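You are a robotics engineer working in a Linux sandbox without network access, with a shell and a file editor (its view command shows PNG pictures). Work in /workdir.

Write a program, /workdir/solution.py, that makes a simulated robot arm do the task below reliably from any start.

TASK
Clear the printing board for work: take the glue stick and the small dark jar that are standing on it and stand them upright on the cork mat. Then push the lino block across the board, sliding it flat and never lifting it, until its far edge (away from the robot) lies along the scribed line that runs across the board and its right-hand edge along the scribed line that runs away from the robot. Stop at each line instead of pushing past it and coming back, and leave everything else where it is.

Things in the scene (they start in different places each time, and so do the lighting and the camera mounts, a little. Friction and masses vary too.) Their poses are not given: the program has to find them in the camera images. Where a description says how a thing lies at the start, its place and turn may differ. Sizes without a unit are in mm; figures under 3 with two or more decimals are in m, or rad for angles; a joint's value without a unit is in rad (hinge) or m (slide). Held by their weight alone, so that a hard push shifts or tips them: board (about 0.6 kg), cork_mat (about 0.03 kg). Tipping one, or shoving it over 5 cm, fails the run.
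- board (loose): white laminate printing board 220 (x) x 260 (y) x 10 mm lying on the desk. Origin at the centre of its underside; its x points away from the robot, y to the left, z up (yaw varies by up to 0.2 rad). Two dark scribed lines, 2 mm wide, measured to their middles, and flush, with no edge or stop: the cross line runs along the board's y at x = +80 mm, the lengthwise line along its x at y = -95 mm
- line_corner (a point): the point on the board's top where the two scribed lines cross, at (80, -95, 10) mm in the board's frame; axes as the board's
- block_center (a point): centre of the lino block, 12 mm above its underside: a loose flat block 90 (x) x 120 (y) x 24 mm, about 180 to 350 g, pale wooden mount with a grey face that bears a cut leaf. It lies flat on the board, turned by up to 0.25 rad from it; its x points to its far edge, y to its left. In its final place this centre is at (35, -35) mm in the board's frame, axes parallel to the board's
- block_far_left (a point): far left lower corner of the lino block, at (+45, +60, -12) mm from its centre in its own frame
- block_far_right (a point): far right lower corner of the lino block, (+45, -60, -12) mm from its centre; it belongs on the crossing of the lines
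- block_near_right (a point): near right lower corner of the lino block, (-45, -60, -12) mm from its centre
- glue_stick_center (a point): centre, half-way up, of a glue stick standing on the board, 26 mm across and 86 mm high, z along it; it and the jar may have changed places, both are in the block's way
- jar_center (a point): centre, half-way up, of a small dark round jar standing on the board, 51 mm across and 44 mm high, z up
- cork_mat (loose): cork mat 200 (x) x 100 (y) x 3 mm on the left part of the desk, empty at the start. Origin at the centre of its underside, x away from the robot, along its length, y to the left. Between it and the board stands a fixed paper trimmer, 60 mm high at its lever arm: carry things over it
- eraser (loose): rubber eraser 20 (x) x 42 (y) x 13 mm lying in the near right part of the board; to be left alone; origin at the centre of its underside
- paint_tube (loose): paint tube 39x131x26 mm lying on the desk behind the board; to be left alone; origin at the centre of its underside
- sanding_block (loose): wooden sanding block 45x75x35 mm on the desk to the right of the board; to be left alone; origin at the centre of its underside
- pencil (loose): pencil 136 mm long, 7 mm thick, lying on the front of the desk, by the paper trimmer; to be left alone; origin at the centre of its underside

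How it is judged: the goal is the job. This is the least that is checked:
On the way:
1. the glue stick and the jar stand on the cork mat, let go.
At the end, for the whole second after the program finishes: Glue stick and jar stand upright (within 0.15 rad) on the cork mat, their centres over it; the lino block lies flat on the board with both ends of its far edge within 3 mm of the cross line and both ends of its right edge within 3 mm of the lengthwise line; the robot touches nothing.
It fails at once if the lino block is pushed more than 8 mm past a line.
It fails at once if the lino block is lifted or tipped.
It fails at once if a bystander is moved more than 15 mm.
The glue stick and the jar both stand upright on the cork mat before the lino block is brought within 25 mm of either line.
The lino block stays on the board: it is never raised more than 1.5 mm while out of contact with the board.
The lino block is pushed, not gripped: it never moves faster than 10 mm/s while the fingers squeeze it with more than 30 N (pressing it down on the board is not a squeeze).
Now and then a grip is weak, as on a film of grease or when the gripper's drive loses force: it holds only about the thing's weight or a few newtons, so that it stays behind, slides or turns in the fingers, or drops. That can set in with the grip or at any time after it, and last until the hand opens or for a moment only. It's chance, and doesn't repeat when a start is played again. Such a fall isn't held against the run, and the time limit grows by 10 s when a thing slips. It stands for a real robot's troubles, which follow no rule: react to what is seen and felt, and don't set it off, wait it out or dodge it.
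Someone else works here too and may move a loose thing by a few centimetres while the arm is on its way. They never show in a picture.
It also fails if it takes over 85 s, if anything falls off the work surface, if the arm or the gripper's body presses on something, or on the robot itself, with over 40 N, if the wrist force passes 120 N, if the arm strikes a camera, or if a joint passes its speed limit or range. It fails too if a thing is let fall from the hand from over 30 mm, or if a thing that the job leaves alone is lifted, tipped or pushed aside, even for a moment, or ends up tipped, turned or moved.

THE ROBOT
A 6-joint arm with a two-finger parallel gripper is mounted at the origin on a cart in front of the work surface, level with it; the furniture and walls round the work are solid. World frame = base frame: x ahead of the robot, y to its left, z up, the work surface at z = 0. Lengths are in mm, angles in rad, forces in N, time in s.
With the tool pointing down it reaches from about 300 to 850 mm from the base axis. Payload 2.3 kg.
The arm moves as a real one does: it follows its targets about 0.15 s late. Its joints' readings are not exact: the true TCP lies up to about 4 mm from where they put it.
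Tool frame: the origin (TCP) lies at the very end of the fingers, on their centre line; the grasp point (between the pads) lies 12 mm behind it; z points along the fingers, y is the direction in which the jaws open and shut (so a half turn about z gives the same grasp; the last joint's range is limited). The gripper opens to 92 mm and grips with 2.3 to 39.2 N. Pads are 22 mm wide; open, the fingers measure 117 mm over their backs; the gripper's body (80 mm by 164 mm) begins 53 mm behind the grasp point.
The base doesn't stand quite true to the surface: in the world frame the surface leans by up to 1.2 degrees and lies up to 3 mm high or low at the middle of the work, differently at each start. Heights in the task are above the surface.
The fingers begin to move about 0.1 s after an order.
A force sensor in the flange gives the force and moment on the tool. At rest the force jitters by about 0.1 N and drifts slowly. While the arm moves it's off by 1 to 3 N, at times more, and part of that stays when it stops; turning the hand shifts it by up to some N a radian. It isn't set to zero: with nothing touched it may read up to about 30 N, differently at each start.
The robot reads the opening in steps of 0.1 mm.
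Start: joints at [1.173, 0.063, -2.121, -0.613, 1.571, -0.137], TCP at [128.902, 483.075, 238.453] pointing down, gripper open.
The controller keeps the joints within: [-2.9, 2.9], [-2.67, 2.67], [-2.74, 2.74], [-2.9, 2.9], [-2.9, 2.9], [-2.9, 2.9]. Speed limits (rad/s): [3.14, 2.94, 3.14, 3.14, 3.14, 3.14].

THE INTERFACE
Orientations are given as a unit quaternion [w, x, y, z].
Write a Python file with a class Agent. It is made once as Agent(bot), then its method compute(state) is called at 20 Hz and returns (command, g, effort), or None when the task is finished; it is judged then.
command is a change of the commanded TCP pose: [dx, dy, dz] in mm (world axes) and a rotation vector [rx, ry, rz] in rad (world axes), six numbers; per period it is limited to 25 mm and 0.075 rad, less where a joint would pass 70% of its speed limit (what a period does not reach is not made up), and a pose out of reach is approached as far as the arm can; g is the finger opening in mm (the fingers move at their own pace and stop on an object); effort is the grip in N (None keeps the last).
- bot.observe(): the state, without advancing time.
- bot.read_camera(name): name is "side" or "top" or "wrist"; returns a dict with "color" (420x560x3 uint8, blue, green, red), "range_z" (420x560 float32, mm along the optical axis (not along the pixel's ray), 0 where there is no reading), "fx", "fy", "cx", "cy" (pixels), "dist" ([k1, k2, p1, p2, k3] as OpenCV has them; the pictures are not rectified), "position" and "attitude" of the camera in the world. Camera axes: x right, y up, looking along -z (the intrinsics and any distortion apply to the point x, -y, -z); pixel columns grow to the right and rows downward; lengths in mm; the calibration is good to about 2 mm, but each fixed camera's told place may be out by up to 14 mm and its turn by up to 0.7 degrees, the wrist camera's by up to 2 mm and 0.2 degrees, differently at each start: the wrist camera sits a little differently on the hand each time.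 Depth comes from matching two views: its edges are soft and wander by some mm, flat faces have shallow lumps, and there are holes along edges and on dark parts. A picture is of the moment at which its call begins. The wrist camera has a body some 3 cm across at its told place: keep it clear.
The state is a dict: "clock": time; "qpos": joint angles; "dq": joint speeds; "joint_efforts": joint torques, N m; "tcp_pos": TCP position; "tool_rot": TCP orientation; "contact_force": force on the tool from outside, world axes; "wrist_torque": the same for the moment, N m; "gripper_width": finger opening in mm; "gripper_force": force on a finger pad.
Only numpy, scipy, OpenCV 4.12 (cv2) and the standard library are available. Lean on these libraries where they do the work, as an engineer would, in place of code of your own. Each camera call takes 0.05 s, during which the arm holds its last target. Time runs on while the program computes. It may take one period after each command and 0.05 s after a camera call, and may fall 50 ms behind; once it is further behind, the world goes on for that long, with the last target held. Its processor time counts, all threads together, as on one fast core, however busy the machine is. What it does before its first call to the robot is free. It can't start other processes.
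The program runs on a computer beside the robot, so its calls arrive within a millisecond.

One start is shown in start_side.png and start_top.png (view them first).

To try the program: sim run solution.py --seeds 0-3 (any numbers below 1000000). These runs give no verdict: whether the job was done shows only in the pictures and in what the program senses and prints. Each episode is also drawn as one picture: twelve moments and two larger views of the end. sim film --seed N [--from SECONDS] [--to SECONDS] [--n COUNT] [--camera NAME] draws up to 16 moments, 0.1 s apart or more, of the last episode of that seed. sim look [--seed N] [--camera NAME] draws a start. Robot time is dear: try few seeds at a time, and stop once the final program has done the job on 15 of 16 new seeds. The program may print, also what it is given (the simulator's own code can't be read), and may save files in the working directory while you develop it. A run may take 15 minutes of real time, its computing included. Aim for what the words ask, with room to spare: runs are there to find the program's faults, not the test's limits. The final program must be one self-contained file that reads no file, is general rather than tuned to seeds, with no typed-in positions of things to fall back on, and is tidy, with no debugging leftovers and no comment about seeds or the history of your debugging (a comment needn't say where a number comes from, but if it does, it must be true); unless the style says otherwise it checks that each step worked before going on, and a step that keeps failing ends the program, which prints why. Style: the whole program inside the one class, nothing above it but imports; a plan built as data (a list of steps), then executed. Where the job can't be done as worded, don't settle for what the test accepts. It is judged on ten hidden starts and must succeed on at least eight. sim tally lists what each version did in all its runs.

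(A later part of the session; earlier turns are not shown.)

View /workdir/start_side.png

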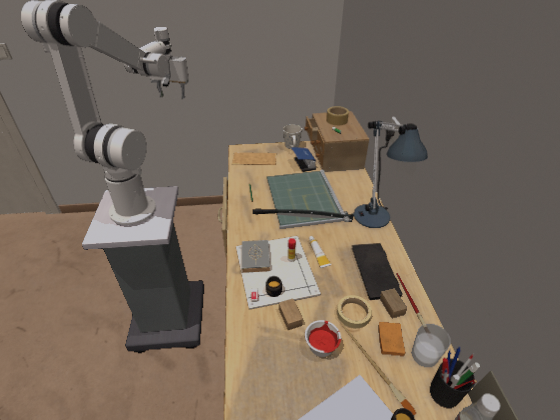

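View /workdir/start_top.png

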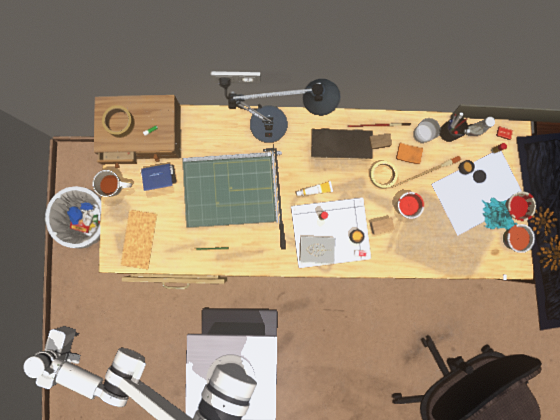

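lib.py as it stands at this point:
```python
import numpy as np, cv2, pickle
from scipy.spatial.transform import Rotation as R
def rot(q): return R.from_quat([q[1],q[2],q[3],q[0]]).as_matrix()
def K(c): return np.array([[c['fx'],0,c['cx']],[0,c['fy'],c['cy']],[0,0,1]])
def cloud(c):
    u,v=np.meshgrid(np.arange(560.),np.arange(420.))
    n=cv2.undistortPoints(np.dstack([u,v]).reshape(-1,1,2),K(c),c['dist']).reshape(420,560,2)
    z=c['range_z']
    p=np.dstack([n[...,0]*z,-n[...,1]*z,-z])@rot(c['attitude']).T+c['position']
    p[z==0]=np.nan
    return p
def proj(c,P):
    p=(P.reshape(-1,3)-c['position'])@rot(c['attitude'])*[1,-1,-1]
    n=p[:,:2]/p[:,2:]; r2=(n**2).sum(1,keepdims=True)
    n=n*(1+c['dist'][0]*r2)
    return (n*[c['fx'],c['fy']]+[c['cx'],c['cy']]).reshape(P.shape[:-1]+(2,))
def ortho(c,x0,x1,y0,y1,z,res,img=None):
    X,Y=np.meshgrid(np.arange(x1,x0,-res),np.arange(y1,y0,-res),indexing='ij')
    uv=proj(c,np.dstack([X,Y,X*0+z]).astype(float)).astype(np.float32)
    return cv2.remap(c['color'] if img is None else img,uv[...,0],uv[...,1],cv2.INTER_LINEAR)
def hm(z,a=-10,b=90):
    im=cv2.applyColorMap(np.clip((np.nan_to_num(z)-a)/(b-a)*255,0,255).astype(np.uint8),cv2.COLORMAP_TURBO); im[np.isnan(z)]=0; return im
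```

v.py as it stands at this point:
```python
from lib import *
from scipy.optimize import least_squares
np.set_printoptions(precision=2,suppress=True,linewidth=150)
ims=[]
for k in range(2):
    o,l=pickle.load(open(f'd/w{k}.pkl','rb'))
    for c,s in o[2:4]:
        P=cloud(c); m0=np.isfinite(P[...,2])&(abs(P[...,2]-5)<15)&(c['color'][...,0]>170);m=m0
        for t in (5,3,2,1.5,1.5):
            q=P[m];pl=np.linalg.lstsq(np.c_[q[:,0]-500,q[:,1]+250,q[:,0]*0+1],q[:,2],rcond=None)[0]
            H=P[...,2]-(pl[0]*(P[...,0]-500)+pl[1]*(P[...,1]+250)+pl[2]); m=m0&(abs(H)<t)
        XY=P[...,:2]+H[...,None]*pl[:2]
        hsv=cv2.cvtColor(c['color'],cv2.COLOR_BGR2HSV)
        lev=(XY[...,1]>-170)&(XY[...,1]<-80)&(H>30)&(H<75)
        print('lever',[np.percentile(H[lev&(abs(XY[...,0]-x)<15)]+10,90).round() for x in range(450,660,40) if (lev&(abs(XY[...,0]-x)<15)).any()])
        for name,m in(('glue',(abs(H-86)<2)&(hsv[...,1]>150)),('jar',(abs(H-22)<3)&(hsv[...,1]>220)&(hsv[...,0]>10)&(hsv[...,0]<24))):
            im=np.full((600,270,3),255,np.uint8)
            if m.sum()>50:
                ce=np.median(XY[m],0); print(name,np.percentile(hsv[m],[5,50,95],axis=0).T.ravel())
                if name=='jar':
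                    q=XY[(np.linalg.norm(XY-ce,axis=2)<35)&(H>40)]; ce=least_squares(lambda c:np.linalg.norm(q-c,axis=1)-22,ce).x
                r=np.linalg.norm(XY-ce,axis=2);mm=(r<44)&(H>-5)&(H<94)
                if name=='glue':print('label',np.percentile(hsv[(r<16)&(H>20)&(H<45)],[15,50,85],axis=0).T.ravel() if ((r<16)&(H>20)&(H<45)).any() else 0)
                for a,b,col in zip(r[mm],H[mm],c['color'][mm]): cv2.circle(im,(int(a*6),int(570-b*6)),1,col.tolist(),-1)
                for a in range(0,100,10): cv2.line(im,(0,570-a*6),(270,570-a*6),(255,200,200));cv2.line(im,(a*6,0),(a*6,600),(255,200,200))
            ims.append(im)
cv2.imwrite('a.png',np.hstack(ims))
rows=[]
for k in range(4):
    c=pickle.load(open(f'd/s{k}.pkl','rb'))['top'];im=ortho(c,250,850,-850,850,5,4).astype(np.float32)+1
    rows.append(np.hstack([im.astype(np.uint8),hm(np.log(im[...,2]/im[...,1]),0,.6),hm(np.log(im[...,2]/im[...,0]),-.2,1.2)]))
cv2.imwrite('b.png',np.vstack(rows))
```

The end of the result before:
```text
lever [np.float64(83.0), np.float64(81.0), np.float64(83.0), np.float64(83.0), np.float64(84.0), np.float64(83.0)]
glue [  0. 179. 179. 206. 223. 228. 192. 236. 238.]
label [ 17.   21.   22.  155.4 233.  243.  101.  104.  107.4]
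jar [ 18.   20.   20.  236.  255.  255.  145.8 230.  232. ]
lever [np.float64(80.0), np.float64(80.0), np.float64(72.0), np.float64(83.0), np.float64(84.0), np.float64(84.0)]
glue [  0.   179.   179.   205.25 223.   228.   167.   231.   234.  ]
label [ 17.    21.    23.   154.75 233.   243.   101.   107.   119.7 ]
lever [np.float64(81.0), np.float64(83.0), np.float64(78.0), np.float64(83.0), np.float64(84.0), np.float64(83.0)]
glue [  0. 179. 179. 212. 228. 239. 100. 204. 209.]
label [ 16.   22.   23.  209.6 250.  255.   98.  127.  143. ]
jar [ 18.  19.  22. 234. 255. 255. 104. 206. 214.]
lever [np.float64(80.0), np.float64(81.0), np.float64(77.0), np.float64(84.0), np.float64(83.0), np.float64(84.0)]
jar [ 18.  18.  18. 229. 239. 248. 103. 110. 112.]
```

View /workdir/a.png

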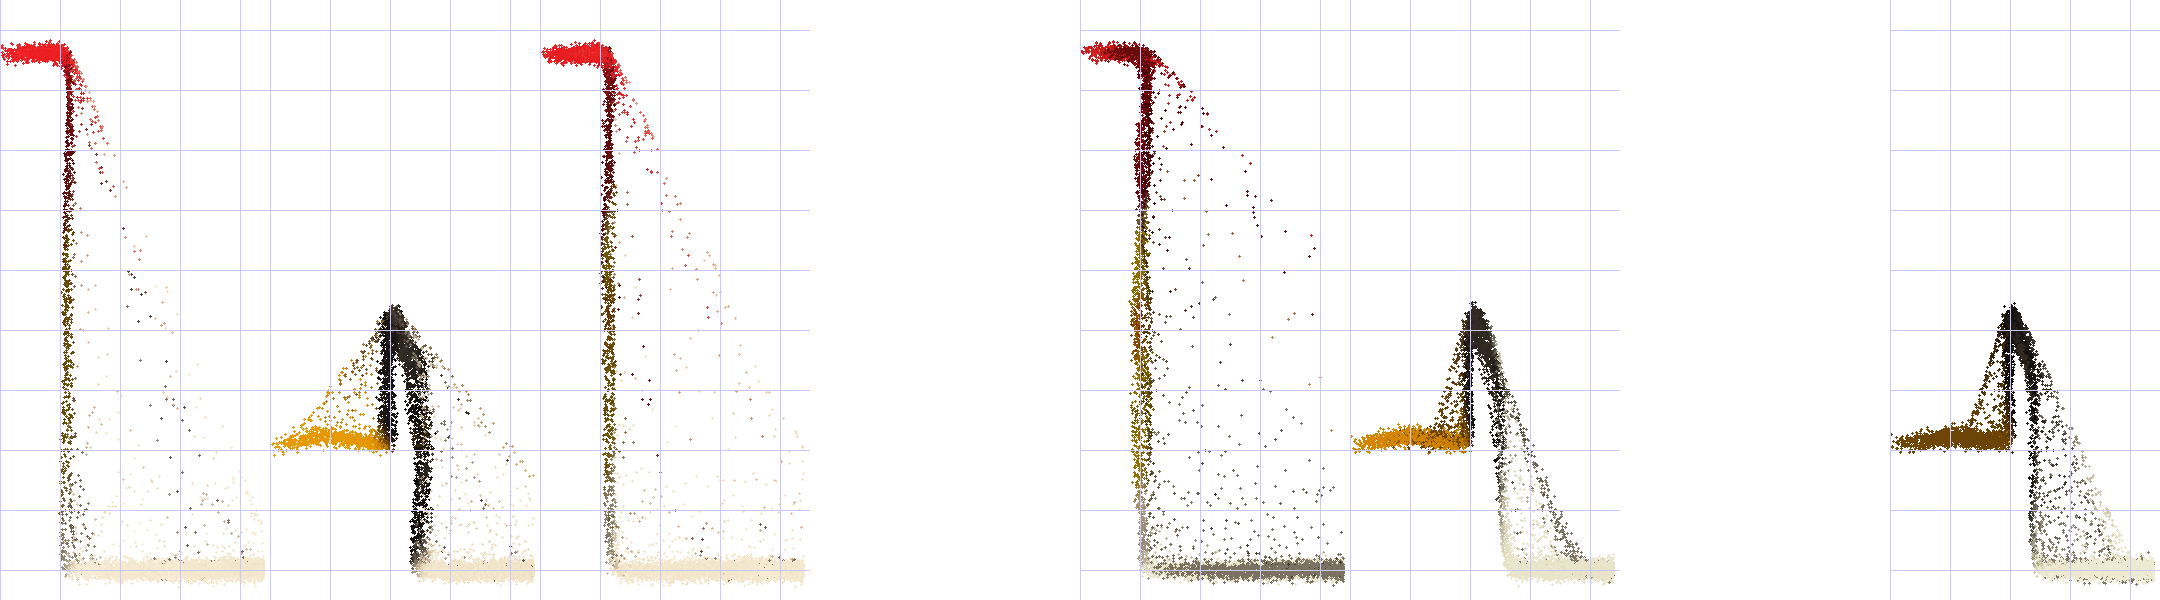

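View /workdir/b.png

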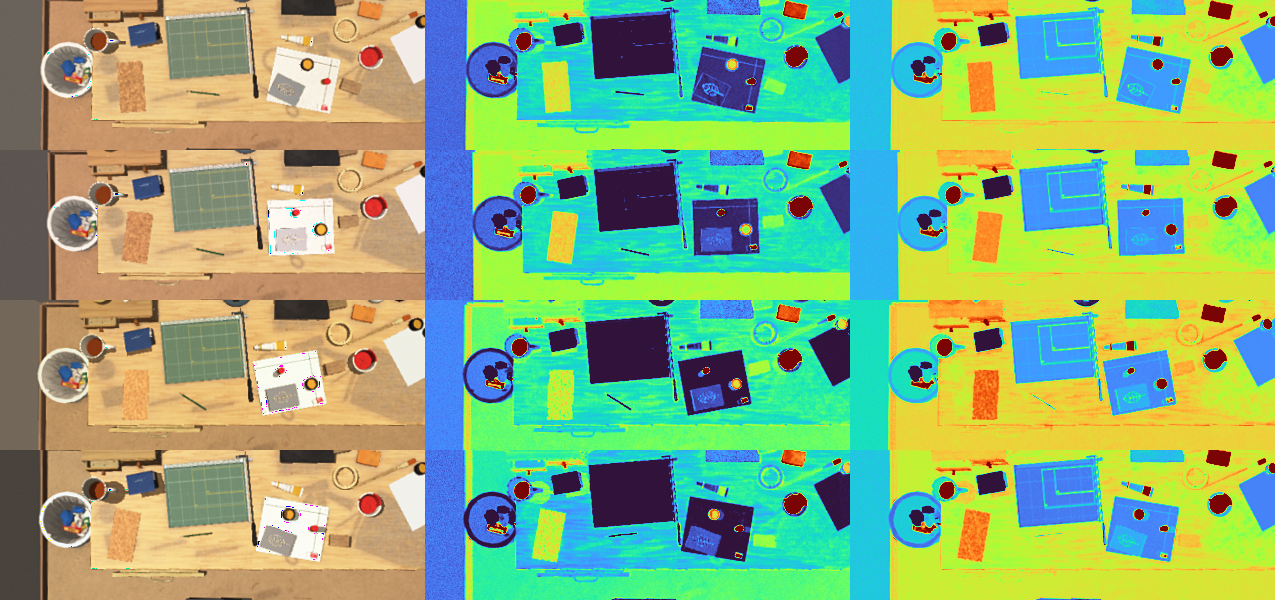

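```bash
cd /workdir; cat > v.py <<'E'
from lib import *
np.set_printoptions(precision=2,suppress=True,linewidth=150)
ims=[]
for k in range(2):
    o,l=pickle.load(open(f'd/w{k}.pkl','rb'))
    im=np.full((500,1400,3),255,np.uint8)
    for c,s in o[1:3]:
        P=cloud(c); m=(P[...,1]>-190)&(P[...,1]<-40)&(P[...,2]>-20)&(P[...,2]<125)&(P[...,0]>350)
        for p,col in zip(P[m],c['color'][m]):
            cv2.circle(im,(int((p[0]-350)*3),int(450-3*p[2])),0,col.tolist(),-1)
            cv2.circle(im,(int(950+(-40-p[1])*3),int(450-3*p[2])),0,col.tolist(),-1)
    for z in range(0,140,20): cv2.line(im,(0,450-3*z),(1400,450-3*z),(255,150,150)); cv2.putText(im,str(z),(0,450-3*z),0,.5,(0,0,0))
    ims.append(im)
cv2.imwrite('a.png',np.vstack(ims))
E
python3 v.py
```

View /workdir/a.png

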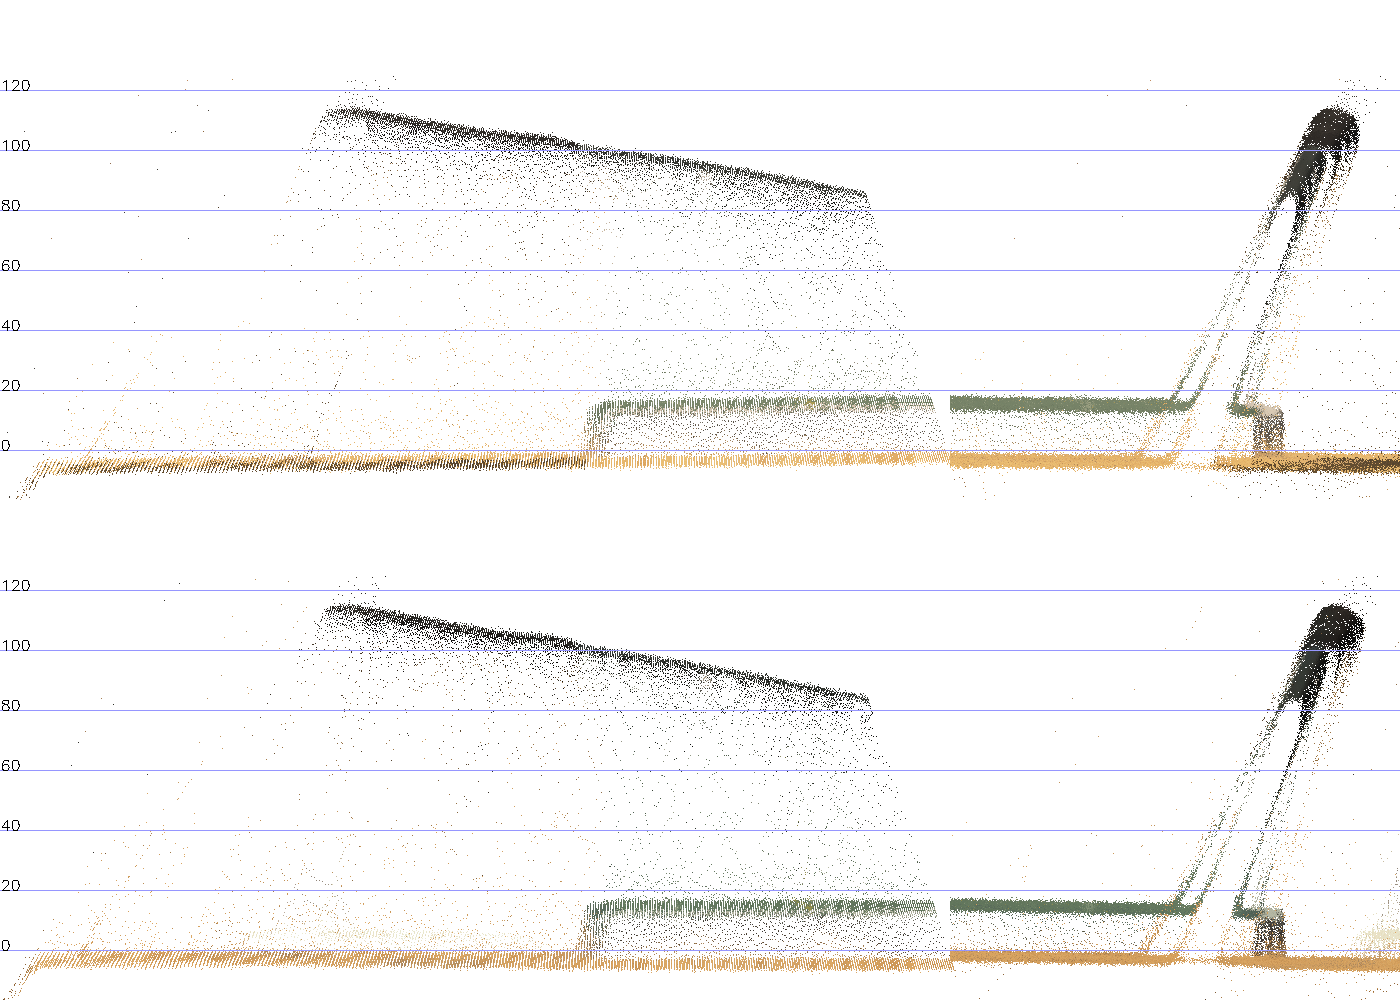

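```bash
cd /workdir; cat > solution.py <<'E'
from types import SimpleNamespace

import cv2
import numpy as np
from scipy import ndimage
from scipy.optimize import least_squares
from scipy.spatial.transform import Rotation


class Agent:
    """Clears the printing board onto the cork mat, then pushes the lino block to the lines.

    Planning is done in the desk frame: the world frame, levelled to the desk as the wrist
    camera last saw it. A hand pose is (x, y, z, yaw, pitch), pitch 0 pointing straight down;
    the pose of a flat thing is (x, y, yaw). Steps are generators that yield one command per
    period and raise RuntimeError when a check fails. Units are mm, rad, N and s.
    """

    DT = 0.05
    ATTEMPTS = 4

    BOARD, BOARD_TOP = np.array([220.0, 260.0]), 10.0
    BLOCK, BLOCK_TOP = np.array([90.0, 120.0]), 34.0
    MAT, MAT_TOP = np.array([200.0, 100.0]), 3.0
    LINES = np.array([80.0, -95.0])         # their crossing, in the board's frame
    TOWARDS = np.array([1.0, -1.0])         # the sense in which each line is approached
    CROSS, LENGTHWISE = 0, 1                # each line, as the board axis that crosses it
    STAGING = np.array([-18.0, 0.0])        # block centre with room for the hand on both sides

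    # outline: (radius, height) along the surface; hold: height of the fingertips in the grip
    THINGS = {
        "glue stick": SimpleNamespace(radius=13.0, height=86.0, hold=38.0, opening=62.0,
                                      outline=[(0, 86), (11, 86), (11, 0), (0, 0)]),
        "jar": SimpleNamespace(radius=25.5, height=44.0, hold=9.0, opening=80.0,
                               outline=[(0, 22), (19.5, 22), (20, 43), (22, 43), (24, 34),
                                        (24.5, 0), (0, 0)]),
    }

    OPEN = 92.0
    GRIP = 25.0
    FINGER = 11.0                           # half the width of a finger
    CRUISE = 175.0                          # fingertip height for travelling and looking

    def __init__(self, bot):
        self.bot = bot
        self.plan = [
            ("find the board and the mat", self.find_layout, ()),
            ("look at the mat", self.survey_mat, ()),
            ("measure the trimmer", self.measure_trimmer, ()),
            ("stand the glue stick on the mat", self.transfer, ("glue stick",)),
            ("stand the jar on the mat", self.transfer, ("jar",)),
            ("check both on the mat", self.check_mat, ()),
            ("slide the block clear of the trimmer", self.make_room, ()),
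            ("push close to the cross line", self.push, (self.CROSS, 8.0, 6.0)),
            ("push close to the lengthwise line", self.push, (self.LENGTHWISE, 8.0, 6.0)),
            ("push to the lengthwise line", self.push, (self.LENGTHWISE, 0.3, 1.2)),
            ("push to the cross line", self.push, (self.CROSS, 0.3, 1.2)),
            ("check the block", self.check_block, ()),
        ]
        self.state = None
        self.desk_rot, self.desk_height = np.eye(3), 0.0
        self.pose = self.sent = None        # commanded pose, in the desk and the world frame
        self.opening = self.OPEN
        self.rays = {}
        self.board = self.block = self.mat = None
        self.trimmer = np.empty((0, 3))
        self.board_view = None              # last survey, kept until the arm moves again
        self.seen = {}                      # name -> where it was last seen
        self.placed = set()
        self.held = None
        self.contact = [self.FINGER] * 2    # TCP to block edge while pushing, for each line
        self.distance_maps = {name: self.distance_map(thing.outline)
                              for name, thing in self.THINGS.items()}
        self.commands = self.execute()

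    def compute(self, state):
        self.state = state
        return next(self.commands, None)

    def execute(self):
        self.sync()
        for title, step, args in self.plan:
            for attempt in range(1, self.ATTEMPTS + 1):
                try:
                    yield from step(*args)
                    break
                except RuntimeError as fault:
                    self.say(f"{title}, attempt {attempt}: {fault}")
                    yield from self.rise()
            else:
                self.say(f"giving up: could not {title}")
                return
            self.say(f"done: {title}")

    def say(self, text):
        print(f"{self.state['clock']:5.1f} s  {text}")

    # ---------------------------------------------------------------- geometry

    @staticmethod
    def matrix(quat):
        return Rotation.from_quat(np.roll(quat, -1)).as_matrix()

    @staticmethod
    def hand_rot(pose):
        return Rotation.from_euler("xyz", [np.pi, -pose[4], pose[3]]).as_matrix()

    @staticmethod
    def turn(yaw):
        return np.array([[np.cos(yaw), -np.sin(yaw)], [np.sin(yaw), np.cos(yaw)]])

    def outward(self, frame, xy):
        return np.asarray(xy) @ self.turn(frame[2]).T + frame[:2]

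    def inward(self, frame, xy):
        return (np.asarray(xy) - frame[:2]) @ self.turn(frame[2])

    def outside(self, frame, size, xy):
        """How far points lie outside a rectangle; negative inside it."""
        return (np.abs(self.inward(frame, xy)) - size / 2).max(axis=-1)

    def to_desk(self, world):
        return world @ self.desk_rot - [0, 0, self.desk_height]

    def to_world(self, desk):
        return (desk + np.array([0, 0, self.desk_height])) @ self.desk_rot.T

    def tcp(self):
        return self.to_desk(self.state["tcp_pos"])

    def clearance(self, points, pose, opening):
        """Least distance from the hand at a pose to the points of obstacles."""
        local = (points - pose[:3]) @ self.hand_rot(pose)
        local[:, 1] = np.abs(local[:, 1])
        parts = [((-11, opening / 2, -65), (11, opening / 2 + 13, 0)),      # fingers
                 ((-12, opening / 2, -65), (12, opening / 2 + 45, -50)),    # their carriers
                 ((-40, 0, -250), (40, 82, -65)),                           # body
                 ((40, 0, -175), (92, 25, -132))]                           # camera
        return min(np.linalg.norm(local - np.clip(local, low, high), axis=1).min(initial=99.0)
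                   for low, high in parts)

    # ---------------------------------------------------------------- motion

    def sync(self):
        """Takes the measured pose as the commanded one."""
        rot = self.matrix(self.state["tool_rot"])
        self.sent = self.state["tcp_pos"].copy(), rot
        rot = self.desk_rot.T @ rot
        near = self.state["qpos"][0] - self.state["qpos"][5]
        yaw = near + (np.arctan2(rot[0, 1], -rot[1, 1]) - near + np.pi) % (2 * np.pi) - np.pi
        self.pose = np.r_[self.tcp(), yaw, np.arcsin(rot[2, 0])]

    def command(self, pose):
        pos, rot = self.to_world(pose[:3]), self.desk_rot @ self.hand_rot(pose)
        change = np.r_[pos - self.sent[0], Rotation.from_matrix(rot @ self.sent[1].T).as_rotvec()]
        self.pose, self.sent, self.board_view = pose, (pos, rot), None
        return change, self.opening, self.GRIP

    def wait(self, seconds):
        for _ in range(round(seconds / self.DT)):
            yield np.zeros(6), self.opening, self.GRIP

    def settle(self):
        yield from self.wait(0.15)
        for _ in range(10):
            if np.abs(self.state["dq"]).max() < 0.012:
                break
            yield from self.wait(self.DT)

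    def profile(self, goal, speed, accel):
        """The poses, one per period, of a straight move with ramped speed."""
        start = self.pose
        change = np.asarray(goal, float) - start
        length, angle = np.linalg.norm(change[:3]), np.linalg.norm(change[3:])
        cruise = max(length / speed, angle / 1.35, np.sqrt(length / accel), np.sqrt(angle / 5))
        ramp = max(length / accel, angle / 5) / max(cruise, self.DT)
        rate = np.convolve(*(np.ones(int(t / self.DT) + 1) for t in (cruise, ramp)))
        return start + np.outer(np.cumsum(rate) / rate.sum(), change)

    def move(self, goal, speed=420.0, accel=1400.0, limit=None, settle=True):
        """Moves straight to a pose; stops with a fault if the force changes by the limit."""
        rest = self.state["contact_force"].copy()
        for pose in self.profile(goal, speed, accel):
            yield self.command(pose)
            if limit and np.linalg.norm(self.state["contact_force"] - rest) > limit:
                yield self.command(np.r_[self.tcp(), pose[3:]])
                raise RuntimeError("the hand met something unexpected")
            self.check_grip()
        if settle:
            yield from self.settle()
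            if np.linalg.norm(self.tcp() - self.pose[:3]) > 5:
                self.sync()
                raise RuntimeError("the arm did not reach its target")

    def shift(self, offset, **how):
        yield from self.move(self.pose + np.r_[offset, 0, 0], **how)

    def rise(self):
        if self.pose[2] < self.CRUISE - 30:
            yield from self.shift([0, 0, self.CRUISE - 20 - self.pose[2]], settle=False)

    def travel(self, goal, **how):
        yield from self.rise()
        yield from self.move(goal, **how)

    def touch_down(self, lowest, speed, force):
        """Lowers the hand until it is held up by a force. Returns whether it was."""
        rest = self.state["contact_force"][2]
        for pose in self.profile(np.r_[self.pose[:2], lowest, self.pose[3:]], speed, 300.0):
            yield self.command(pose)
            if self.state["contact_force"][2] - rest > force:
                yield self.command(np.r_[pose[:2], self.tcp()[2], pose[3:]])
                return True
            self.check_grip()
        yield from self.settle()
        return self.state["contact_force"][2] - rest > force

    def set_fingers(self, opening):
        self.opening = opening
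        yield from self.wait(0.2)
        for _ in range(40):
            before = self.state["gripper_width"]
            yield from self.wait(self.DT)
            if abs(self.state["gripper_width"] - before) < 0.15:
                break

    def check_grip(self):
        if self.held and self.state["gripper_width"] < self.held.width - 8:
            name, self.held, self.opening = self.held.name, None, self.OPEN
            self.seen[name] = self.tcp()[:2]
            raise RuntimeError(f"the {name} slipped out of the fingers")

    # ---------------------------------------------------------------- cameras

    def read(self, name):
        """A camera's picture, with a world point (NaN without depth) for each pixel."""
        shot = self.bot.read_camera(name)
        lens = np.array([[shot["fx"], 0, shot["cx"]], [0, shot["fy"], shot["cy"]], [0, 0, 1]])
        depth = cv2.medianBlur(shot["range_z"], 3)
        if name not in self.rays:
            pixels = np.indices(depth.shape, float)[::-1].reshape(2, -1).T
            x, y = cv2.undistortPoints(pixels[:, None].copy(), lens, shot["dist"])[:, 0].T
            self.rays[name] = np.c_[x, -y, -np.ones_like(x)]
        rot = self.matrix(shot["attitude"])
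        points = self.rays[name] @ rot.T * np.where(depth > 0, depth, np.nan).reshape(-1, 1)
        return SimpleNamespace(color=shot["color"], depth=depth, lens=lens, dist=shot["dist"],
                               rot=rot, position=shot["position"], world=points + shot["position"])

    def look(self, level=False):
        """A wrist picture without the hand in it; level: fit the desk frame to it first."""
        view = self.read("wrist")
        shape = view.depth.shape
        tool = (view.world - self.state["tcp_pos"]) @ self.matrix(self.state["tool_rot"])
        view.tool = tool.reshape(*shape, 3)
        x, y, z = np.moveaxis(view.tool, 2, 0)
        fingers = (np.abs(x) < 16) & (z < 3) & (np.abs(y) > self.state["gripper_width"] / 2 - 1)
        body = (np.abs(x) < 45) & (np.abs(y) < 95) & (z < -58)
        view.hand = cv2.dilate(np.uint8(fingers | body), np.ones((7, 7))) > 0
        step = cv2.morphologyEx(view.depth, cv2.MORPH_GRADIENT, np.ones((3, 3)))
        view.valid = (view.depth > 0) & ~view.hand
        view.flat = view.valid & (step < 5)
        if level:
            self.level(view.world.reshape(*shape, 3)[::5, ::5], view.flat[::5, ::5])
        view.points = self.to_desk(view.world).reshape(*shape, 3)
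        view.height = np.where(view.valid, view.points[..., 2], -99).astype(np.float32)
        view.hsv = cv2.cvtColor(view.color, cv2.COLOR_BGR2HSV)
        return view

    def level(self, grid, usable):
        """Fits the desk frame: the slope all flat faces share, then the lowest large one."""
        grid = np.where((usable & (np.abs(grid[..., 2]) < 40))[..., None], grid, np.nan)
        steps = np.vstack([(grid[6:] - grid[:-6]).reshape(-1, 3),
                           (grid[:, 6:] - grid[:, :-6]).reshape(-1, 3)])
        points = grid[np.isfinite(grid[..., 2])]
        if len(points) < 500:
            raise RuntimeError("the desk is not in view")
        slope = np.zeros(2)
        for band in (3.0, 1.5, 1.5):
            same = steps[np.abs(steps[:, 2] - steps[:, :2] @ slope) < band]
            slope = np.linalg.lstsq(same[:, :2], same[:, 2], rcond=None)[0]
        plane = np.r_[slope, np.percentile(points[:, 2] - points[:, :2] @ slope, 12)]
        design = np.c_[points[:, :2], np.ones(len(points))]
        for band in (2.0, 1.5, 1.2):
            on = np.abs(points[:, 2] - design @ plane) < band
            plane = np.linalg.lstsq(design[on], points[on, 2], rcond=None)[0]
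        normal = np.r_[-plane[:2], 1] / np.linalg.norm(np.r_[plane[:2], 1])
        if normal[2] < np.cos(0.05):
            raise RuntimeError("the desk's plane came out too steep")
        self.desk_rot = Rotation.align_vectors(normal, [0, 0, 1])[0].as_matrix()
        self.desk_height = plane[2] * normal[2]
        self.pose = np.r_[self.to_desk(self.sent[0]), self.pose[3:]]

    def sample(self, view, image, xy, height):
        """An image's values at a 2-D array of places at one height above the desk."""
        places = np.c_[xy.reshape(-1, 2), np.full(xy.size // 2, height)]
        seen = (self.to_world(places) - view.position) @ view.rot * [1, -1, -1]
        pixels = cv2.projectPoints(seen, np.zeros(3), np.zeros(3), view.lens, view.dist)[0]
        return cv2.remap(np.float32(image), np.float32(pixels).reshape(xy.shape), None,
                         cv2.INTER_LINEAR)

    @staticmethod
    def blobs(mask, least):
        """Masks of the connected parts of at least so many pixels, largest first."""
        _, labels, stats, _ = cv2.connectedComponentsWithStats(np.uint8(mask))
        areas = stats[1:, cv2.CC_STAT_AREA]
        return (labels == i + 1 for i in np.argsort(-areas) if areas[i] >= least)

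    @staticmethod
    def obstacles(view, lowest):
        return view.points[::2, ::2][(view.flat & (view.height > lowest))[::2, ::2]]

    # ---------------------------------------------------------------- flat things

    def rectangle(self, points, mask, size, slack, what, opening=5):
        """Pose of the rectangle of a given size that a mask shows."""
        mask = cv2.morphologyEx(np.uint8(mask), cv2.MORPH_OPEN, np.ones((opening, opening)))
        for blob in self.blobs(mask, 600):
            centre, sides, angle = cv2.minAreaRect(np.float32(points[blob][:, :2]))
            quarters = round(angle / 90)
            if np.abs(np.roll(sides, quarters) - size).max() < slack:
                return np.r_[centre, np.radians(angle - 90 * quarters)]
        raise RuntimeError(f"the {what} was not found")

    def fit_lines(self, frame, marks, least, what):
        """Refines a pose from marks (points, axis, value): points on lines of its frame."""
        for axis in (0, 1):
            if sum(len(points) for points, along, _ in marks if along == axis) < least:
                raise RuntimeError(f"too little of the {what} is visible")

        def errors(pose):
            return np.concatenate([self.inward(pose, points)[:, axis] - value
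                                   for points, axis, value in marks])

        frame = least_squares(errors, frame, loss="soft_l1", f_scale=0.3, x_scale=[1, 1, 0.01]).x
        fit = least_squares(errors, frame, loss="cauchy", f_scale=0.4, x_scale=[1, 1, 0.01])
        if np.median(np.abs(fit.fun)) > 0.8:
            raise RuntimeError(f"the {what} does not fit its known shape")
        return fit.x

    def strip(self, frame, axis, across, half_length):
        """Places for profiles across a line of a frame, one profile every 2 mm."""
        grid = np.meshgrid(across, np.arange(-half_length, half_length, 2.0))
        return self.outward(frame, np.dstack(grid[::-1] if axis else grid))

    def locate_board(self, view):
        """The board from its outline in depth, refined on the scribed lines."""
        board = self.rectangle(view.points, np.abs(view.height - self.BOARD_TOP) < 2.5,
                               self.BOARD, 12, "board")
        brightness = np.log(view.color[..., 1] + np.float32(5))
        bare = np.abs(view.height - self.BOARD_TOP) < 4
        marks = []
        for axis, value in enumerate(self.LINES):
            xy = self.strip(board, axis, value + np.arange(-9, 9.1, 0.25), self.BOARD[1 - axis] / 2 - 12)
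            shade = ndimage.gaussian_filter1d(self.sample(view, brightness, xy, self.BOARD_TOP), 2)
            clear = ndimage.minimum_filter1d(self.sample(view, bare, xy, self.BOARD_TOP), 33) > 0.9
            dip = (np.minimum(shade[:, :-20], shade[:, 20:]) - shade[:, 10:-10]) * clear[:, 10:-10]
            found = dip.max(axis=1) > 0.3
            weight = np.maximum(dip - 0.6 * dip.max(axis=1, keepdims=True), 0)[found, :, None]
            marks.append(((xy[found, 10:-10] * weight).sum(1) / weight.sum(1), axis, value))
        return self.fit_lines(board, marks, 8, "scribed lines")

    def locate_block(self, view):
        """The block from its top in depth, refined on the top's outline in colour."""
        top = np.abs(view.height - self.BLOCK_TOP) < 2.5
        top &= self.outside(self.board, self.BOARD, view.points[..., :2]) < 25
        block = self.rectangle(view.points, top, self.BLOCK, 10, "block", opening=7)
        camera = self.inward(block, self.to_desk(view.position)[:2])
        shades = np.log(view.color + np.float32(40))
        marks = []
        for axis, side in ((0, 1), (0, -1), (1, 1), (1, -1)):
            half = self.BLOCK[axis] / 2
            if side * camera[axis] > half:      # the flank shows, so there are two edges
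                continue
            xy = self.strip(block, axis, side * (half + np.arange(-3.5, 3.6, 0.125)),
                            self.BLOCK[1 - axis] / 2 - 6)
            colours = self.sample(view, shades, xy, self.BLOCK_TOP)
            slope = np.linalg.norm(ndimage.gaussian_filter1d(colours, 4, axis=1, order=1), axis=2)
            peaks = (slope == ndimage.maximum_filter1d(slope, 9)) & (slope > 0.008)
            found = peaks.any(axis=1) & (self.sample(view, view.hand, xy, self.BLOCK_TOP).max(1) == 0)
            marks.append((xy[found, peaks[found].argmax(axis=1)], axis, side * half))
        return self.fit_lines(block, marks, 15, "block's outline")

    def gaps(self, axis):
        """How far each end of the block's edge is short of its line."""
        corners = np.tile(self.TOWARDS * self.BLOCK / 2, (2, 1))
        corners[1, 1 - axis] *= -1
        corners = self.inward(self.board, self.outward(self.block, corners))
        return (self.LINES - corners)[:, axis] * self.TOWARDS[axis]

    # ---------------------------------------------------------------- round things

    @staticmethod
    def distance_map(outline):
        """Distance to an outline over (height + 40, radius), in quarter-mm cells."""
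        canvas = np.full((680, 240), 255, np.uint8)
        cv2.polylines(canvas, [np.int32((np.array(outline) + [0, 40]) * 4)], False, 0)
        return cv2.distanceTransform(canvas, cv2.DIST_L2, cv2.DIST_MASK_PRECISE) / 4

    def misfit(self, name, points, base, axis):
        """Distances of points from a thing's surface; base and axis may be stacked."""
        offset = points - base[..., None, :]
        height = (offset * axis[..., None, :]).sum(-1)
        radius = np.sqrt(np.maximum((offset ** 2).sum(-1) - height ** 2, 0))
        return ndimage.map_coordinates(self.distance_maps[name], [(height + 40) * 4, radius * 4],
                                       order=1, mode="nearest")

    @staticmethod
    def thin(points, count):
        return points[::len(points) // count + 1]

    @staticmethod
    def marking(view, name):
        """Pixels of the glue stick's red cap, or of the ochre paint in the jar."""
        hue, saturation, value = np.moveaxis(view.hsv, 2, 0)
        if name == "glue stick":
            return view.valid & ((hue < 6) | (hue > 172)) & (saturation > 150) & (value > 45)
        return view.valid & (hue > 11) & (hue < 27) & (saturation > 205) & (value > 50)

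    def find_standing(self, view, name):
        """The base point of a thing that stands upright in a view, or None."""
        thing, up = self.THINGS[name], np.array([0.0, 0.0, 1.0])
        for blob in self.blobs(self.marking(view, name) & view.flat & (view.height > 15), 80):
            mark = view.points[blob]
            top = np.percentile(mark[:, 2], 70)
            base = np.r_[mark[mark[:, 2] > top - 3, :2].mean(axis=0), top - thing.outline[0][1]]
            if not -4 < base[2] < 40:
                continue
            near = np.linalg.norm(view.points[..., :2] - base[:2], axis=2) < thing.radius + 8
            points = self.thin(view.points[near & (view.height > base[2] + 18)], 400)
            fit = least_squares(lambda at: self.misfit(name, points, at, up), base,
                                loss="cauchy", diff_step=None, max_nfev=25)
            crown = points[(fit.fun < 2.5) & (points[:, 2] > fit.x[2] + thing.height - 7), :2]
            if np.mean(fit.fun < 2.5) > 0.55 and len(crown) > 15 \
                    and thing.radius * 1.2 < np.ptp(crown, axis=0).max() < thing.radius * 2.4:
                return fit.x
        return None

    def find_in_hand(self, name, tilt=0.0):
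        """(base point in the tool frame, tilt) of the thing between the fingers, or None."""
        thing, view = self.THINGS[name], self.look()
        between = (np.abs(view.tool[..., 1]) < thing.radius * 0.65) & (view.height > 14)
        between &= np.linalg.norm(view.tool - [0, 0, -12], axis=2) < thing.height
        points = self.thin(view.tool[between], 120)
        if len(points) < 40:
            return None

        def placing(guess):
            aside, hold, angle = np.moveaxis(guess, -1, 0)
            axis = np.stack([np.sin(angle), 0 * angle, -np.cos(angle)], axis=-1)
            normal = np.stack([np.cos(angle), 0 * angle, np.sin(angle)], axis=-1)
            return [0, 0, -12] + aside[..., None] * normal - hold[..., None] * axis, axis

        guesses = np.stack(np.meshgrid(np.arange(-12, 13, 4.0), np.arange(10, thing.height + 12, 5.0),
                                       tilt + np.arange(-0.9, 0.91, 0.15)), axis=-1).reshape(-1, 3)
        best = guesses[np.minimum(self.misfit(name, points, *placing(guesses)), 5).mean(1).argmin()]
        fit = least_squares(lambda guess: self.misfit(name, points, *placing(guess)), best,
                            loss="cauchy", x_scale=[1, 1, 0.03], max_nfev=25)
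        if np.mean(fit.fun < 2.5) < 0.5:
            return None
        return placing(fit.x)[0], fit.x[2]

    # ---------------------------------------------------------------- steps: looking

    def find_layout(self):
        """Rough places of the board and the mat, from their colours in the top camera."""
        view = self.read("top")
        points = view.world.reshape(*view.depth.shape, 3)
        desk = (np.abs(points[..., 2]) < 60) & (np.linalg.norm(points[..., :2], axis=2) < 800)
        blue, green, red = np.moveaxis(np.log(cv2.blur(view.color, (3, 3)) + np.float32(1)), 2, 0)
        redness, warmth = (shade - np.median(shade[desk]) for shade in (red - green, red - blue))
        white = desk & (warmth < -0.3) & (redness > -0.24) & (red > np.median(red[desk]) - 0.25)
        white = cv2.morphologyEx(np.uint8(white), cv2.MORPH_CLOSE, np.ones((3, 3))) > 0
        self.board = self.rectangle(points, white & desk, self.BOARD, 45, "board", opening=3)
        self.mat = self.rectangle(points, desk & (redness > 0.09), self.MAT, 35, "mat", opening=3)
        yield from self.wait(self.DT)

    def survey_mat(self):
        for _ in range(2):
            above = self.mat
            yield from self.travel([*self.outward(above, [-40, 0]), self.CRUISE + 10, above[2], 0])
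            view = self.look(level=True)
            raised = np.abs(cv2.medianBlur(view.height, 5) - self.MAT_TOP - 0.4) < 1.8
            self.mat = self.rectangle(view.points, raised & view.valid, self.MAT, 25, "mat", opening=7)
            if abs(self.inward(above, self.mat[:2])[0]) < 22:
                break
        return view

    def measure_trimmer(self):
        """Records the tall things beside the board; the trimmer's lever is one."""
        self.opening = self.OPEN
        yield from self.travel([*self.outward(self.board, [-15, 60]), self.CRUISE + 70, self.board[2], 0])
        view = self.look(level=True)
        self.board = self.locate_board(view)
        tall = self.obstacles(view, 55)
        self.trimmer = tall[self.outside(self.board, self.BOARD, tall[:, :2]) > -15]
        self.trimmer = self.trimmer[self.inward(self.board, self.trimmer[:, :2])[:, 1] > 0]
        for name in self.THINGS:
            base = self.find_standing(view, name)
            if base is None:
                raise RuntimeError(f"the {name} was not found")
            self.seen[name] = base[:2]

    def survey_board(self):
        """Measures board and block from a fixed place above the board."""
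        if self.board_view is None:
            yield from self.travel([*self.outward(self.board, [-30, -40]), self.CRUISE, self.board[2], 0])
            view = self.look(level=True)
            try:
                self.board = self.locate_board(view)
                self.block = self.locate_block(view)
            except RuntimeError:
                yield from self.shift([0, 0, 80])
                self.board = self.locate_board(self.look(level=True))
                raise
            self.board_view = view
        return self.board_view

    # ---------------------------------------------------------------- steps: clearing

    def transfer(self, name):
        if not self.held:
            yield from self.pick(name)
        yield from self.place()

    def pick(self, name):
        thing = self.THINGS[name]
        self.opening = self.OPEN
        yield from self.travel([*self.seen[name] - [25, 0], self.CRUISE, 0, 0])
        view = self.look(level=True)
        base = self.find_standing(view, name)
        if base is None:
            raise RuntimeError(f"the {name} was not found")
        others = np.vstack([self.obstacles(view, base[2] + 4), self.trimmer])
        others = others[np.linalg.norm(others[:, :2] - base[:2], axis=1) > thing.radius + 5]
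        others = others[np.linalg.norm(others[:, :2] - base[:2], axis=1) < 130]
        grasps = [np.r_[base + [0, 0, thing.hold], yaw, 0] for yaw in np.arange(-1.6, 1.61, 0.2)]
        grasp = max(grasps, key=lambda pose: min(self.clearance(others, pose, thing.opening), 16)
                    - 2 * abs(pose[3]))
        if self.clearance(others, grasp, thing.opening) < 2:
            raise RuntimeError(f"there is no room for the fingers round the {name}")

        self.opening = thing.opening
        yield from self.move([*grasp[:2], max(base[2] + thing.height + 25, 100), *grasp[3:]], limit=20)
        again = self.find_standing(self.look(), name)
        self.seen[name] = (base if again is None else again)[:2]
        if again is None or np.linalg.norm(again - base) > 7:
            raise RuntimeError(f"the {name} has been moved")
        grasp[:2] = again[:2]
        yield from self.move(grasp, speed=130, limit=9)
        inside = self.find_in_hand(name)
        if inside is None or abs(inside[0][0]) > 7:
            raise RuntimeError(f"the {name} is not between the fingers")

        yield from self.set_fingers(0.0)
        width = self.state["gripper_width"]
        if abs(width - 2 * thing.radius) > 7:
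            yield from self.set_fingers(thing.opening)
            raise RuntimeError(f"the fingers closed to {width:.0f} mm, not on the {name}")
        self.held = SimpleNamespace(name=name, width=width)
        yield from self.shift([0, 0, 16], speed=80, accel=500)
        lifted = self.find_in_hand(name)
        if lifted is None or abs(lifted[0][2] - inside[0][2]) > 4 or abs(lifted[1]) > 0.15:
            yield from self.touch_down(grasp[2], 25, 4)
            self.held = None
            yield from self.set_fingers(thing.opening)
            raise RuntimeError(f"the {name} slid in the fingers")
        yield from self.shift([0, 0, self.CRUISE + 10 - self.pose[2]], accel=1000, settle=False)

    def place(self):
        name = self.held.name
        thing = self.THINGS[name]
        view = yield from self.survey_mat()
        inside = self.find_in_hand(name)
        if inside is None:
            raise RuntimeError(f"the {name} is not seen in the fingers")
        base, tilt = inside
        tilt = tilt if abs(tilt) > 0.06 else 0.0
        others = self.obstacles(view, 12)
        others = others[np.linalg.norm(others - self.pose[:3], axis=1) > 75]

        def landing(along):
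            pose = np.r_[self.outward(self.mat, [along, 0]), self.MAT_TOP, self.mat[2], tilt]
            pose[:3] -= self.hand_rot(pose) @ base
            return pose

        def room(along):
            apart = np.linalg.norm(others[:, :2] - self.outward(self.mat, [along, 0]), axis=1)
            return min(apart.min(initial=99) - thing.radius,
                       self.clearance(others, landing(along), thing.opening))

        side = -1 if name == "glue stick" else 1
        along = max((48 * side, -48 * side, 62 * side, -62 * side), key=lambda at: min(room(at), 20))
        if room(along) < 4:
            raise RuntimeError("there is no room on the mat")
        goal = landing(along)
        self.seen[name] = self.outward(self.mat, [along, 0])
        yield from self.move(goal + [0, 0, 100, 0, 0], accel=1000, settle=False)
        yield from self.move(goal + [0, 0, 45, 0, 0], accel=1000)
        inside = self.find_in_hand(name, tilt)
        if inside is not None:
            base = inside[0]
            goal = landing(along)
        yield from self.move(goal + [0, 0, 7, 0, 0], speed=120, accel=800)
        yield from self.touch_down(goal[2] - 5, 14, 2.5)
        self.held = None
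        yield from self.set_fingers(thing.opening)
        yield from self.shift(self.hand_rot(goal) @ [0, 0, thing.hold - thing.height - 12], speed=250, settle=False)
        view = yield from self.survey_mat()
        self.require_on_mat(view, name)

    def require_on_mat(self, view, name):
        base = self.find_standing(view, name)
        if base is None:
            raise RuntimeError(f"the {name} is not standing on the mat")
        self.seen[name] = base[:2]
        if self.outside(self.mat, self.MAT, base[:2]) > -self.THINGS[name].radius * 0.7:
            raise RuntimeError(f"the {name} is not well on the mat")

    def check_mat(self):
        for name in self.THINGS:
            view = yield from self.survey_mat()
            try:
                self.require_on_mat(view, name)
            except RuntimeError as fault:
                self.say(fault)
                yield from self.transfer(name)
                raise

    # ---------------------------------------------------------------- steps: the block

    def require_way(self, view, travel, hand, opening):
        """Checks that the block can slide by `travel`, moved by a hand that starts at a pose."""
        others = self.obstacles(view, self.BOARD_TOP + 5)
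        others = others[self.outside(self.block, self.BLOCK, others[:, :2]) > 5]
        others = np.vstack([others, self.trimmer])
        low = others[others[:, 2] < self.BLOCK_TOP + 20, :2]
        for share in np.linspace(0, 1, 5):
            offset = np.r_[share * travel, 0]
            if np.sum(self.outside(self.block + offset, self.BLOCK, low) < 2) > 3:
                raise RuntimeError("something lies in the block's way")
            if self.clearance(others, hand + np.r_[offset, 0, 0], opening) < 3:
                raise RuntimeError("there is no room for the hand beside the block")

    def require_block_in_place(self):
        """Checks from close by that the block still lies where it was measured."""
        view = self.look()
        points = view.points[::3, ::3][view.flat[::3, ::3]]
        points = points[self.outside(self.board, self.BOARD, points[:, :2]) < -5]
        outside = self.outside(self.block, self.BLOCK, points[:, :2])
        top = np.abs(points[:, 2] - self.BLOCK_TOP) < 5
        if top.sum() < 100 or np.sum((top & (outside > 5)) | (~top & (outside < -5))) > 0.02 * top.sum():
            raise RuntimeError("the block has been moved")

    def make_room(self):
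        """Slides the block by its top to where the hand fits between it and the trimmer."""
        view = yield from self.survey_board()
        centre = self.inward(self.board, self.block[:2])
        if centre[1] < self.STAGING[1] + 10:
            return
        goal = self.outward(self.board, [max(centre[0], self.STAGING[0]), self.STAGING[1]])
        travel = goal - self.block[:2]
        hands = [np.r_[self.block[:2], self.BLOCK_TOP, self.board[2] - yaw, 0] for yaw in (0, 0.8, np.pi / 2)]
        hand = max(hands, key=lambda pose: min(self.clearance(self.trimmer, pose, 0), 25))
        self.require_way(view, travel, hand, 0)
        self.opening = 2.0
        yield from self.move(hand + [0, 0, 105, 0, 0], settle=False)
        yield from self.move(hand + [0, 0, 6, 0, 0], speed=220, limit=12)
        self.require_block_in_place()
        rest = self.state["contact_force"][2]
        if not (yield from self.touch_down(self.BLOCK_TOP - 5, 9, 2.0)):
            raise RuntimeError("the fingers did not meet the block's top")
        path = self.profile(self.pose + np.r_[travel, 0, 0, 0], 40, 150)
        for pose in [self.pose] * 6 + list(path) + [path[-1]] * 3:
            press = self.state["contact_force"][2] - rest
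            if press > 30:
                raise RuntimeError("the fingers press too hard on the block")
            yield self.command(np.r_[pose[:2], self.pose[2] + np.clip(0.012 * (press - 8), -0.1, 0.3), pose[3:]])
        yield from self.survey_board()
        if self.inward(self.board, self.block[:2])[1] > self.STAGING[1] + 10:
            raise RuntimeError("the block did not come along")

    def push(self, axis, short, tolerance):
        """Pushes with both fingers, which squares the block, until it is `short` of a line."""
        view = yield from self.survey_board()
        if self.gaps(axis).max() < short + tolerance:
            return
        if self.inward(self.board, self.block[:2])[1] > self.STAGING[1] + 10:
            yield from self.make_room()
            view = self.board_view
        yaw = self.board[2] - axis * np.pi / 2
        ahead = self.turn(yaw)[:, 0]
        opening = self.BLOCK[1 - axis] - 46
        half = self.BLOCK[axis] / 2
        skew = self.block[2] - self.board[2]
        rear = self.block[:2] - half * self.turn(yaw + skew)[:, 0]
        lead = abs(np.tan(skew)) * (opening / 2 + 13)
        start = np.r_[rear - ahead * (self.FINGER + lead + 7), self.BOARD_TOP + 8, yaw, 0]
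        line = self.outward(self.board, self.LINES) @ ahead
        stroke = line - short - 2 * half - self.contact[axis] - start[:2] @ ahead
        self.require_way(view, ahead * (self.gaps(axis).min() - short), start, opening)

        self.opening = opening
        yield from self.move([*start[:2], 135, *start[3:]], settle=False)
        yield from self.move(start + [0, 0, 32, 0, 0], speed=300, limit=15)
        self.require_block_in_place()
        yield from self.move(start, speed=70, limit=8, settle=False)
        yield from self.shift([*ahead * stroke, 0], speed=45 if short > 3 else 20, accel=120, limit=14)
        reached = self.tcp()[:2] @ ahead
        yield from self.shift([*ahead * -6, 0], speed=60, accel=600, settle=False)

        yield from self.survey_board()
        gaps = self.gaps(axis)
        self.say(f"gaps {self.gaps(0).round(2)} {self.gaps(1).round(2)}")
        contact = line - gaps.mean() - 2 * half - reached
        if abs(contact - self.FINGER) < 5:
            self.contact[axis] = contact
        if gaps.max() > short + tolerance:
            raise RuntimeError(f"the block is still {gaps.max():.1f} mm short of the line")

    def check_block(self):
        for axis in (self.LENGTHWISE, self.CROSS):
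            yield from self.push(axis, 0.3, 1.5)
        gaps = np.r_[self.gaps(self.CROSS), self.gaps(self.LENGTHWISE)]
        self.say(f"far and right edge are short of their lines by {gaps.round(1)} mm")
        if np.abs(gaps).max() > 2.5:
            raise RuntimeError("the block does not lie along the lines")
E
cat > devtail.py <<'E'

import pickle, os, time
_A=Agent
class Agent(_A):
    def __init__(s,bot):
        s.log=[];s.shots=[];s.tag=None
        class B:
            def read_camera(_,n):
                c=bot.read_camera(n); s.shots.append((n,c,s.state,s.desk_rot,s.desk_height)); return c
            def observe(_): return bot.observe()
        _A.__init__(s,B())
    def find_in_hand(s,*a):
        t=time.process_time();r=_A.find_in_hand(s,*a); s.say(f"   inhand#{len(s.shots)-1} {None if r is None else (r[0].round(1),round(float(r[1]),3))} w={s.state['gripper_width']:.1f} f={s.state['gripper_force']:.1f} cpu={time.process_time()-t:.2f}"); return r
    def locate_block(s,v):
        r=_A.locate_block(s,v); s.say(f"   board#{len(s.shots)-1} {s.board.round(2)} block {s.inward(s.board,r[:2]).round(2)} {r[2]-s.board[2]:.3f} contact {np.round(s.contact,2)}"); return r
    def compute(s,st):
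        s.log.append((st,None if s.pose is None else s.pose.copy(),s.to_desk(st['tcp_pos']),s.opening))
        r=None
        try: r=_A.compute(s,st)
        finally:
            if r is None or (st['clock']>83 and not s.tag):
                s.tag='r%d'%(abs(s.log[0][0]['contact_force'][0])*1e4); print('saved',s.tag)
                pickle.dump((s.log,s.shots),open(f'/workdir/d/{s.tag}.pkl','wb'))
        return r
E
cat > off.py <<'E'
from lib import *
import time,solution
np.set_printoptions(precision=2,suppress=True,linewidth=150)
class B:
    def read_camera(s,n): return s.c
def mk(c,st):
    b=B();b.c=c;a=solution.Agent(b);a.state=st;a.sync();return a
if __name__=='__main__':
  for k in range(4):
    d=pickle.load(open(f'd/s{k}.pkl','rb'));a=mk(d['top'],d['st']);next(a.find_layout());print(a.board,a.mat)
  for k in range(2):
    o,l=pickle.load(open(f'd/w{k}.pkl','rb'))
    for i,(c,s) in enumerate(o[:3]):
        a=mk(c,s);a.look();t=time.time();v=a.look(True);print('look',time.time()-t)
        if i==0:
            raised = np.abs(cv2.medianBlur(v.height, 5) - 3.4) < 1.8
            print(a.rectangle(v.points, raised & v.valid, a.MAT, 25, "mat", opening=7));continue
        t=time.time();a.board=a.locate_board(v);print(a.board,time.time()-t);t=time.time();bl=a.locate_block(v);print(bl,a.inward(a.board,bl[:2]),time.time()-t)
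        t=time.time();print([a.find_standing(v,n) for n in a.THINGS],time.time()-t)
E
OMP_NUM_THREADS=1 python3 off.py
```

```text
[ 532.11 -363.21   -0.2 ] [504.76 326.11   0.08]
[ 543.33 -349.87    0.04] [503.02 303.21  -0.12]
[ 521.49 -307.45    0.18] [473.02 311.27  -0.03]
[ 535.33 -318.27   -0.16] [509.   355.11  -0.2 ]
look 0.03460502624511719
[501.87 319.77  -0.14]
look 0.02968740463256836
[ 543.86 -330.04    0.03] 0.028269052505493164
[ 494.25 -290.58    0.04] [-48.47  40.86] 0.04337286949157715
[array([ 596.72, -304.26,    9.96]), array([ 533.4 , -406.61,    9.82])] 0.05638623237609863
look 0.026378631591796875
[ 543.99 -330.37    0.03] 0.02121710777282715
[ 494.66 -290.91    0.04] [-48.22  40.81] 0.04158806800842285
[array([ 596.77, -304.27,   10.09]), array([ 532.63, -407.03,    9.66])] 0.04446768760681152
look 0.029975414276123047
[491.63 348.76  -0.17]
look 0.024919748306274414
[ 520.36 -319.66   -0.17] 0.0228271484375
[ 474.36 -256.88   -0.34] [-55.91  54.14] 0.03837108612060547
[array([ 521.49, -394.76,    9.85]), array([ 578.33, -301.64,    9.81])] 0.04335618019104004
look 0.032499074935913086
[ 520.34 -319.79   -0.17] 0.027399301528930664
[ 474.68 -257.22   -0.34] [-55.54  53.99] 0.03692770004272461
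[array([ 521.98, -395.08,   10.15]), array([ 577.68, -301.92,    9.83])] 0.04978299140930176
```

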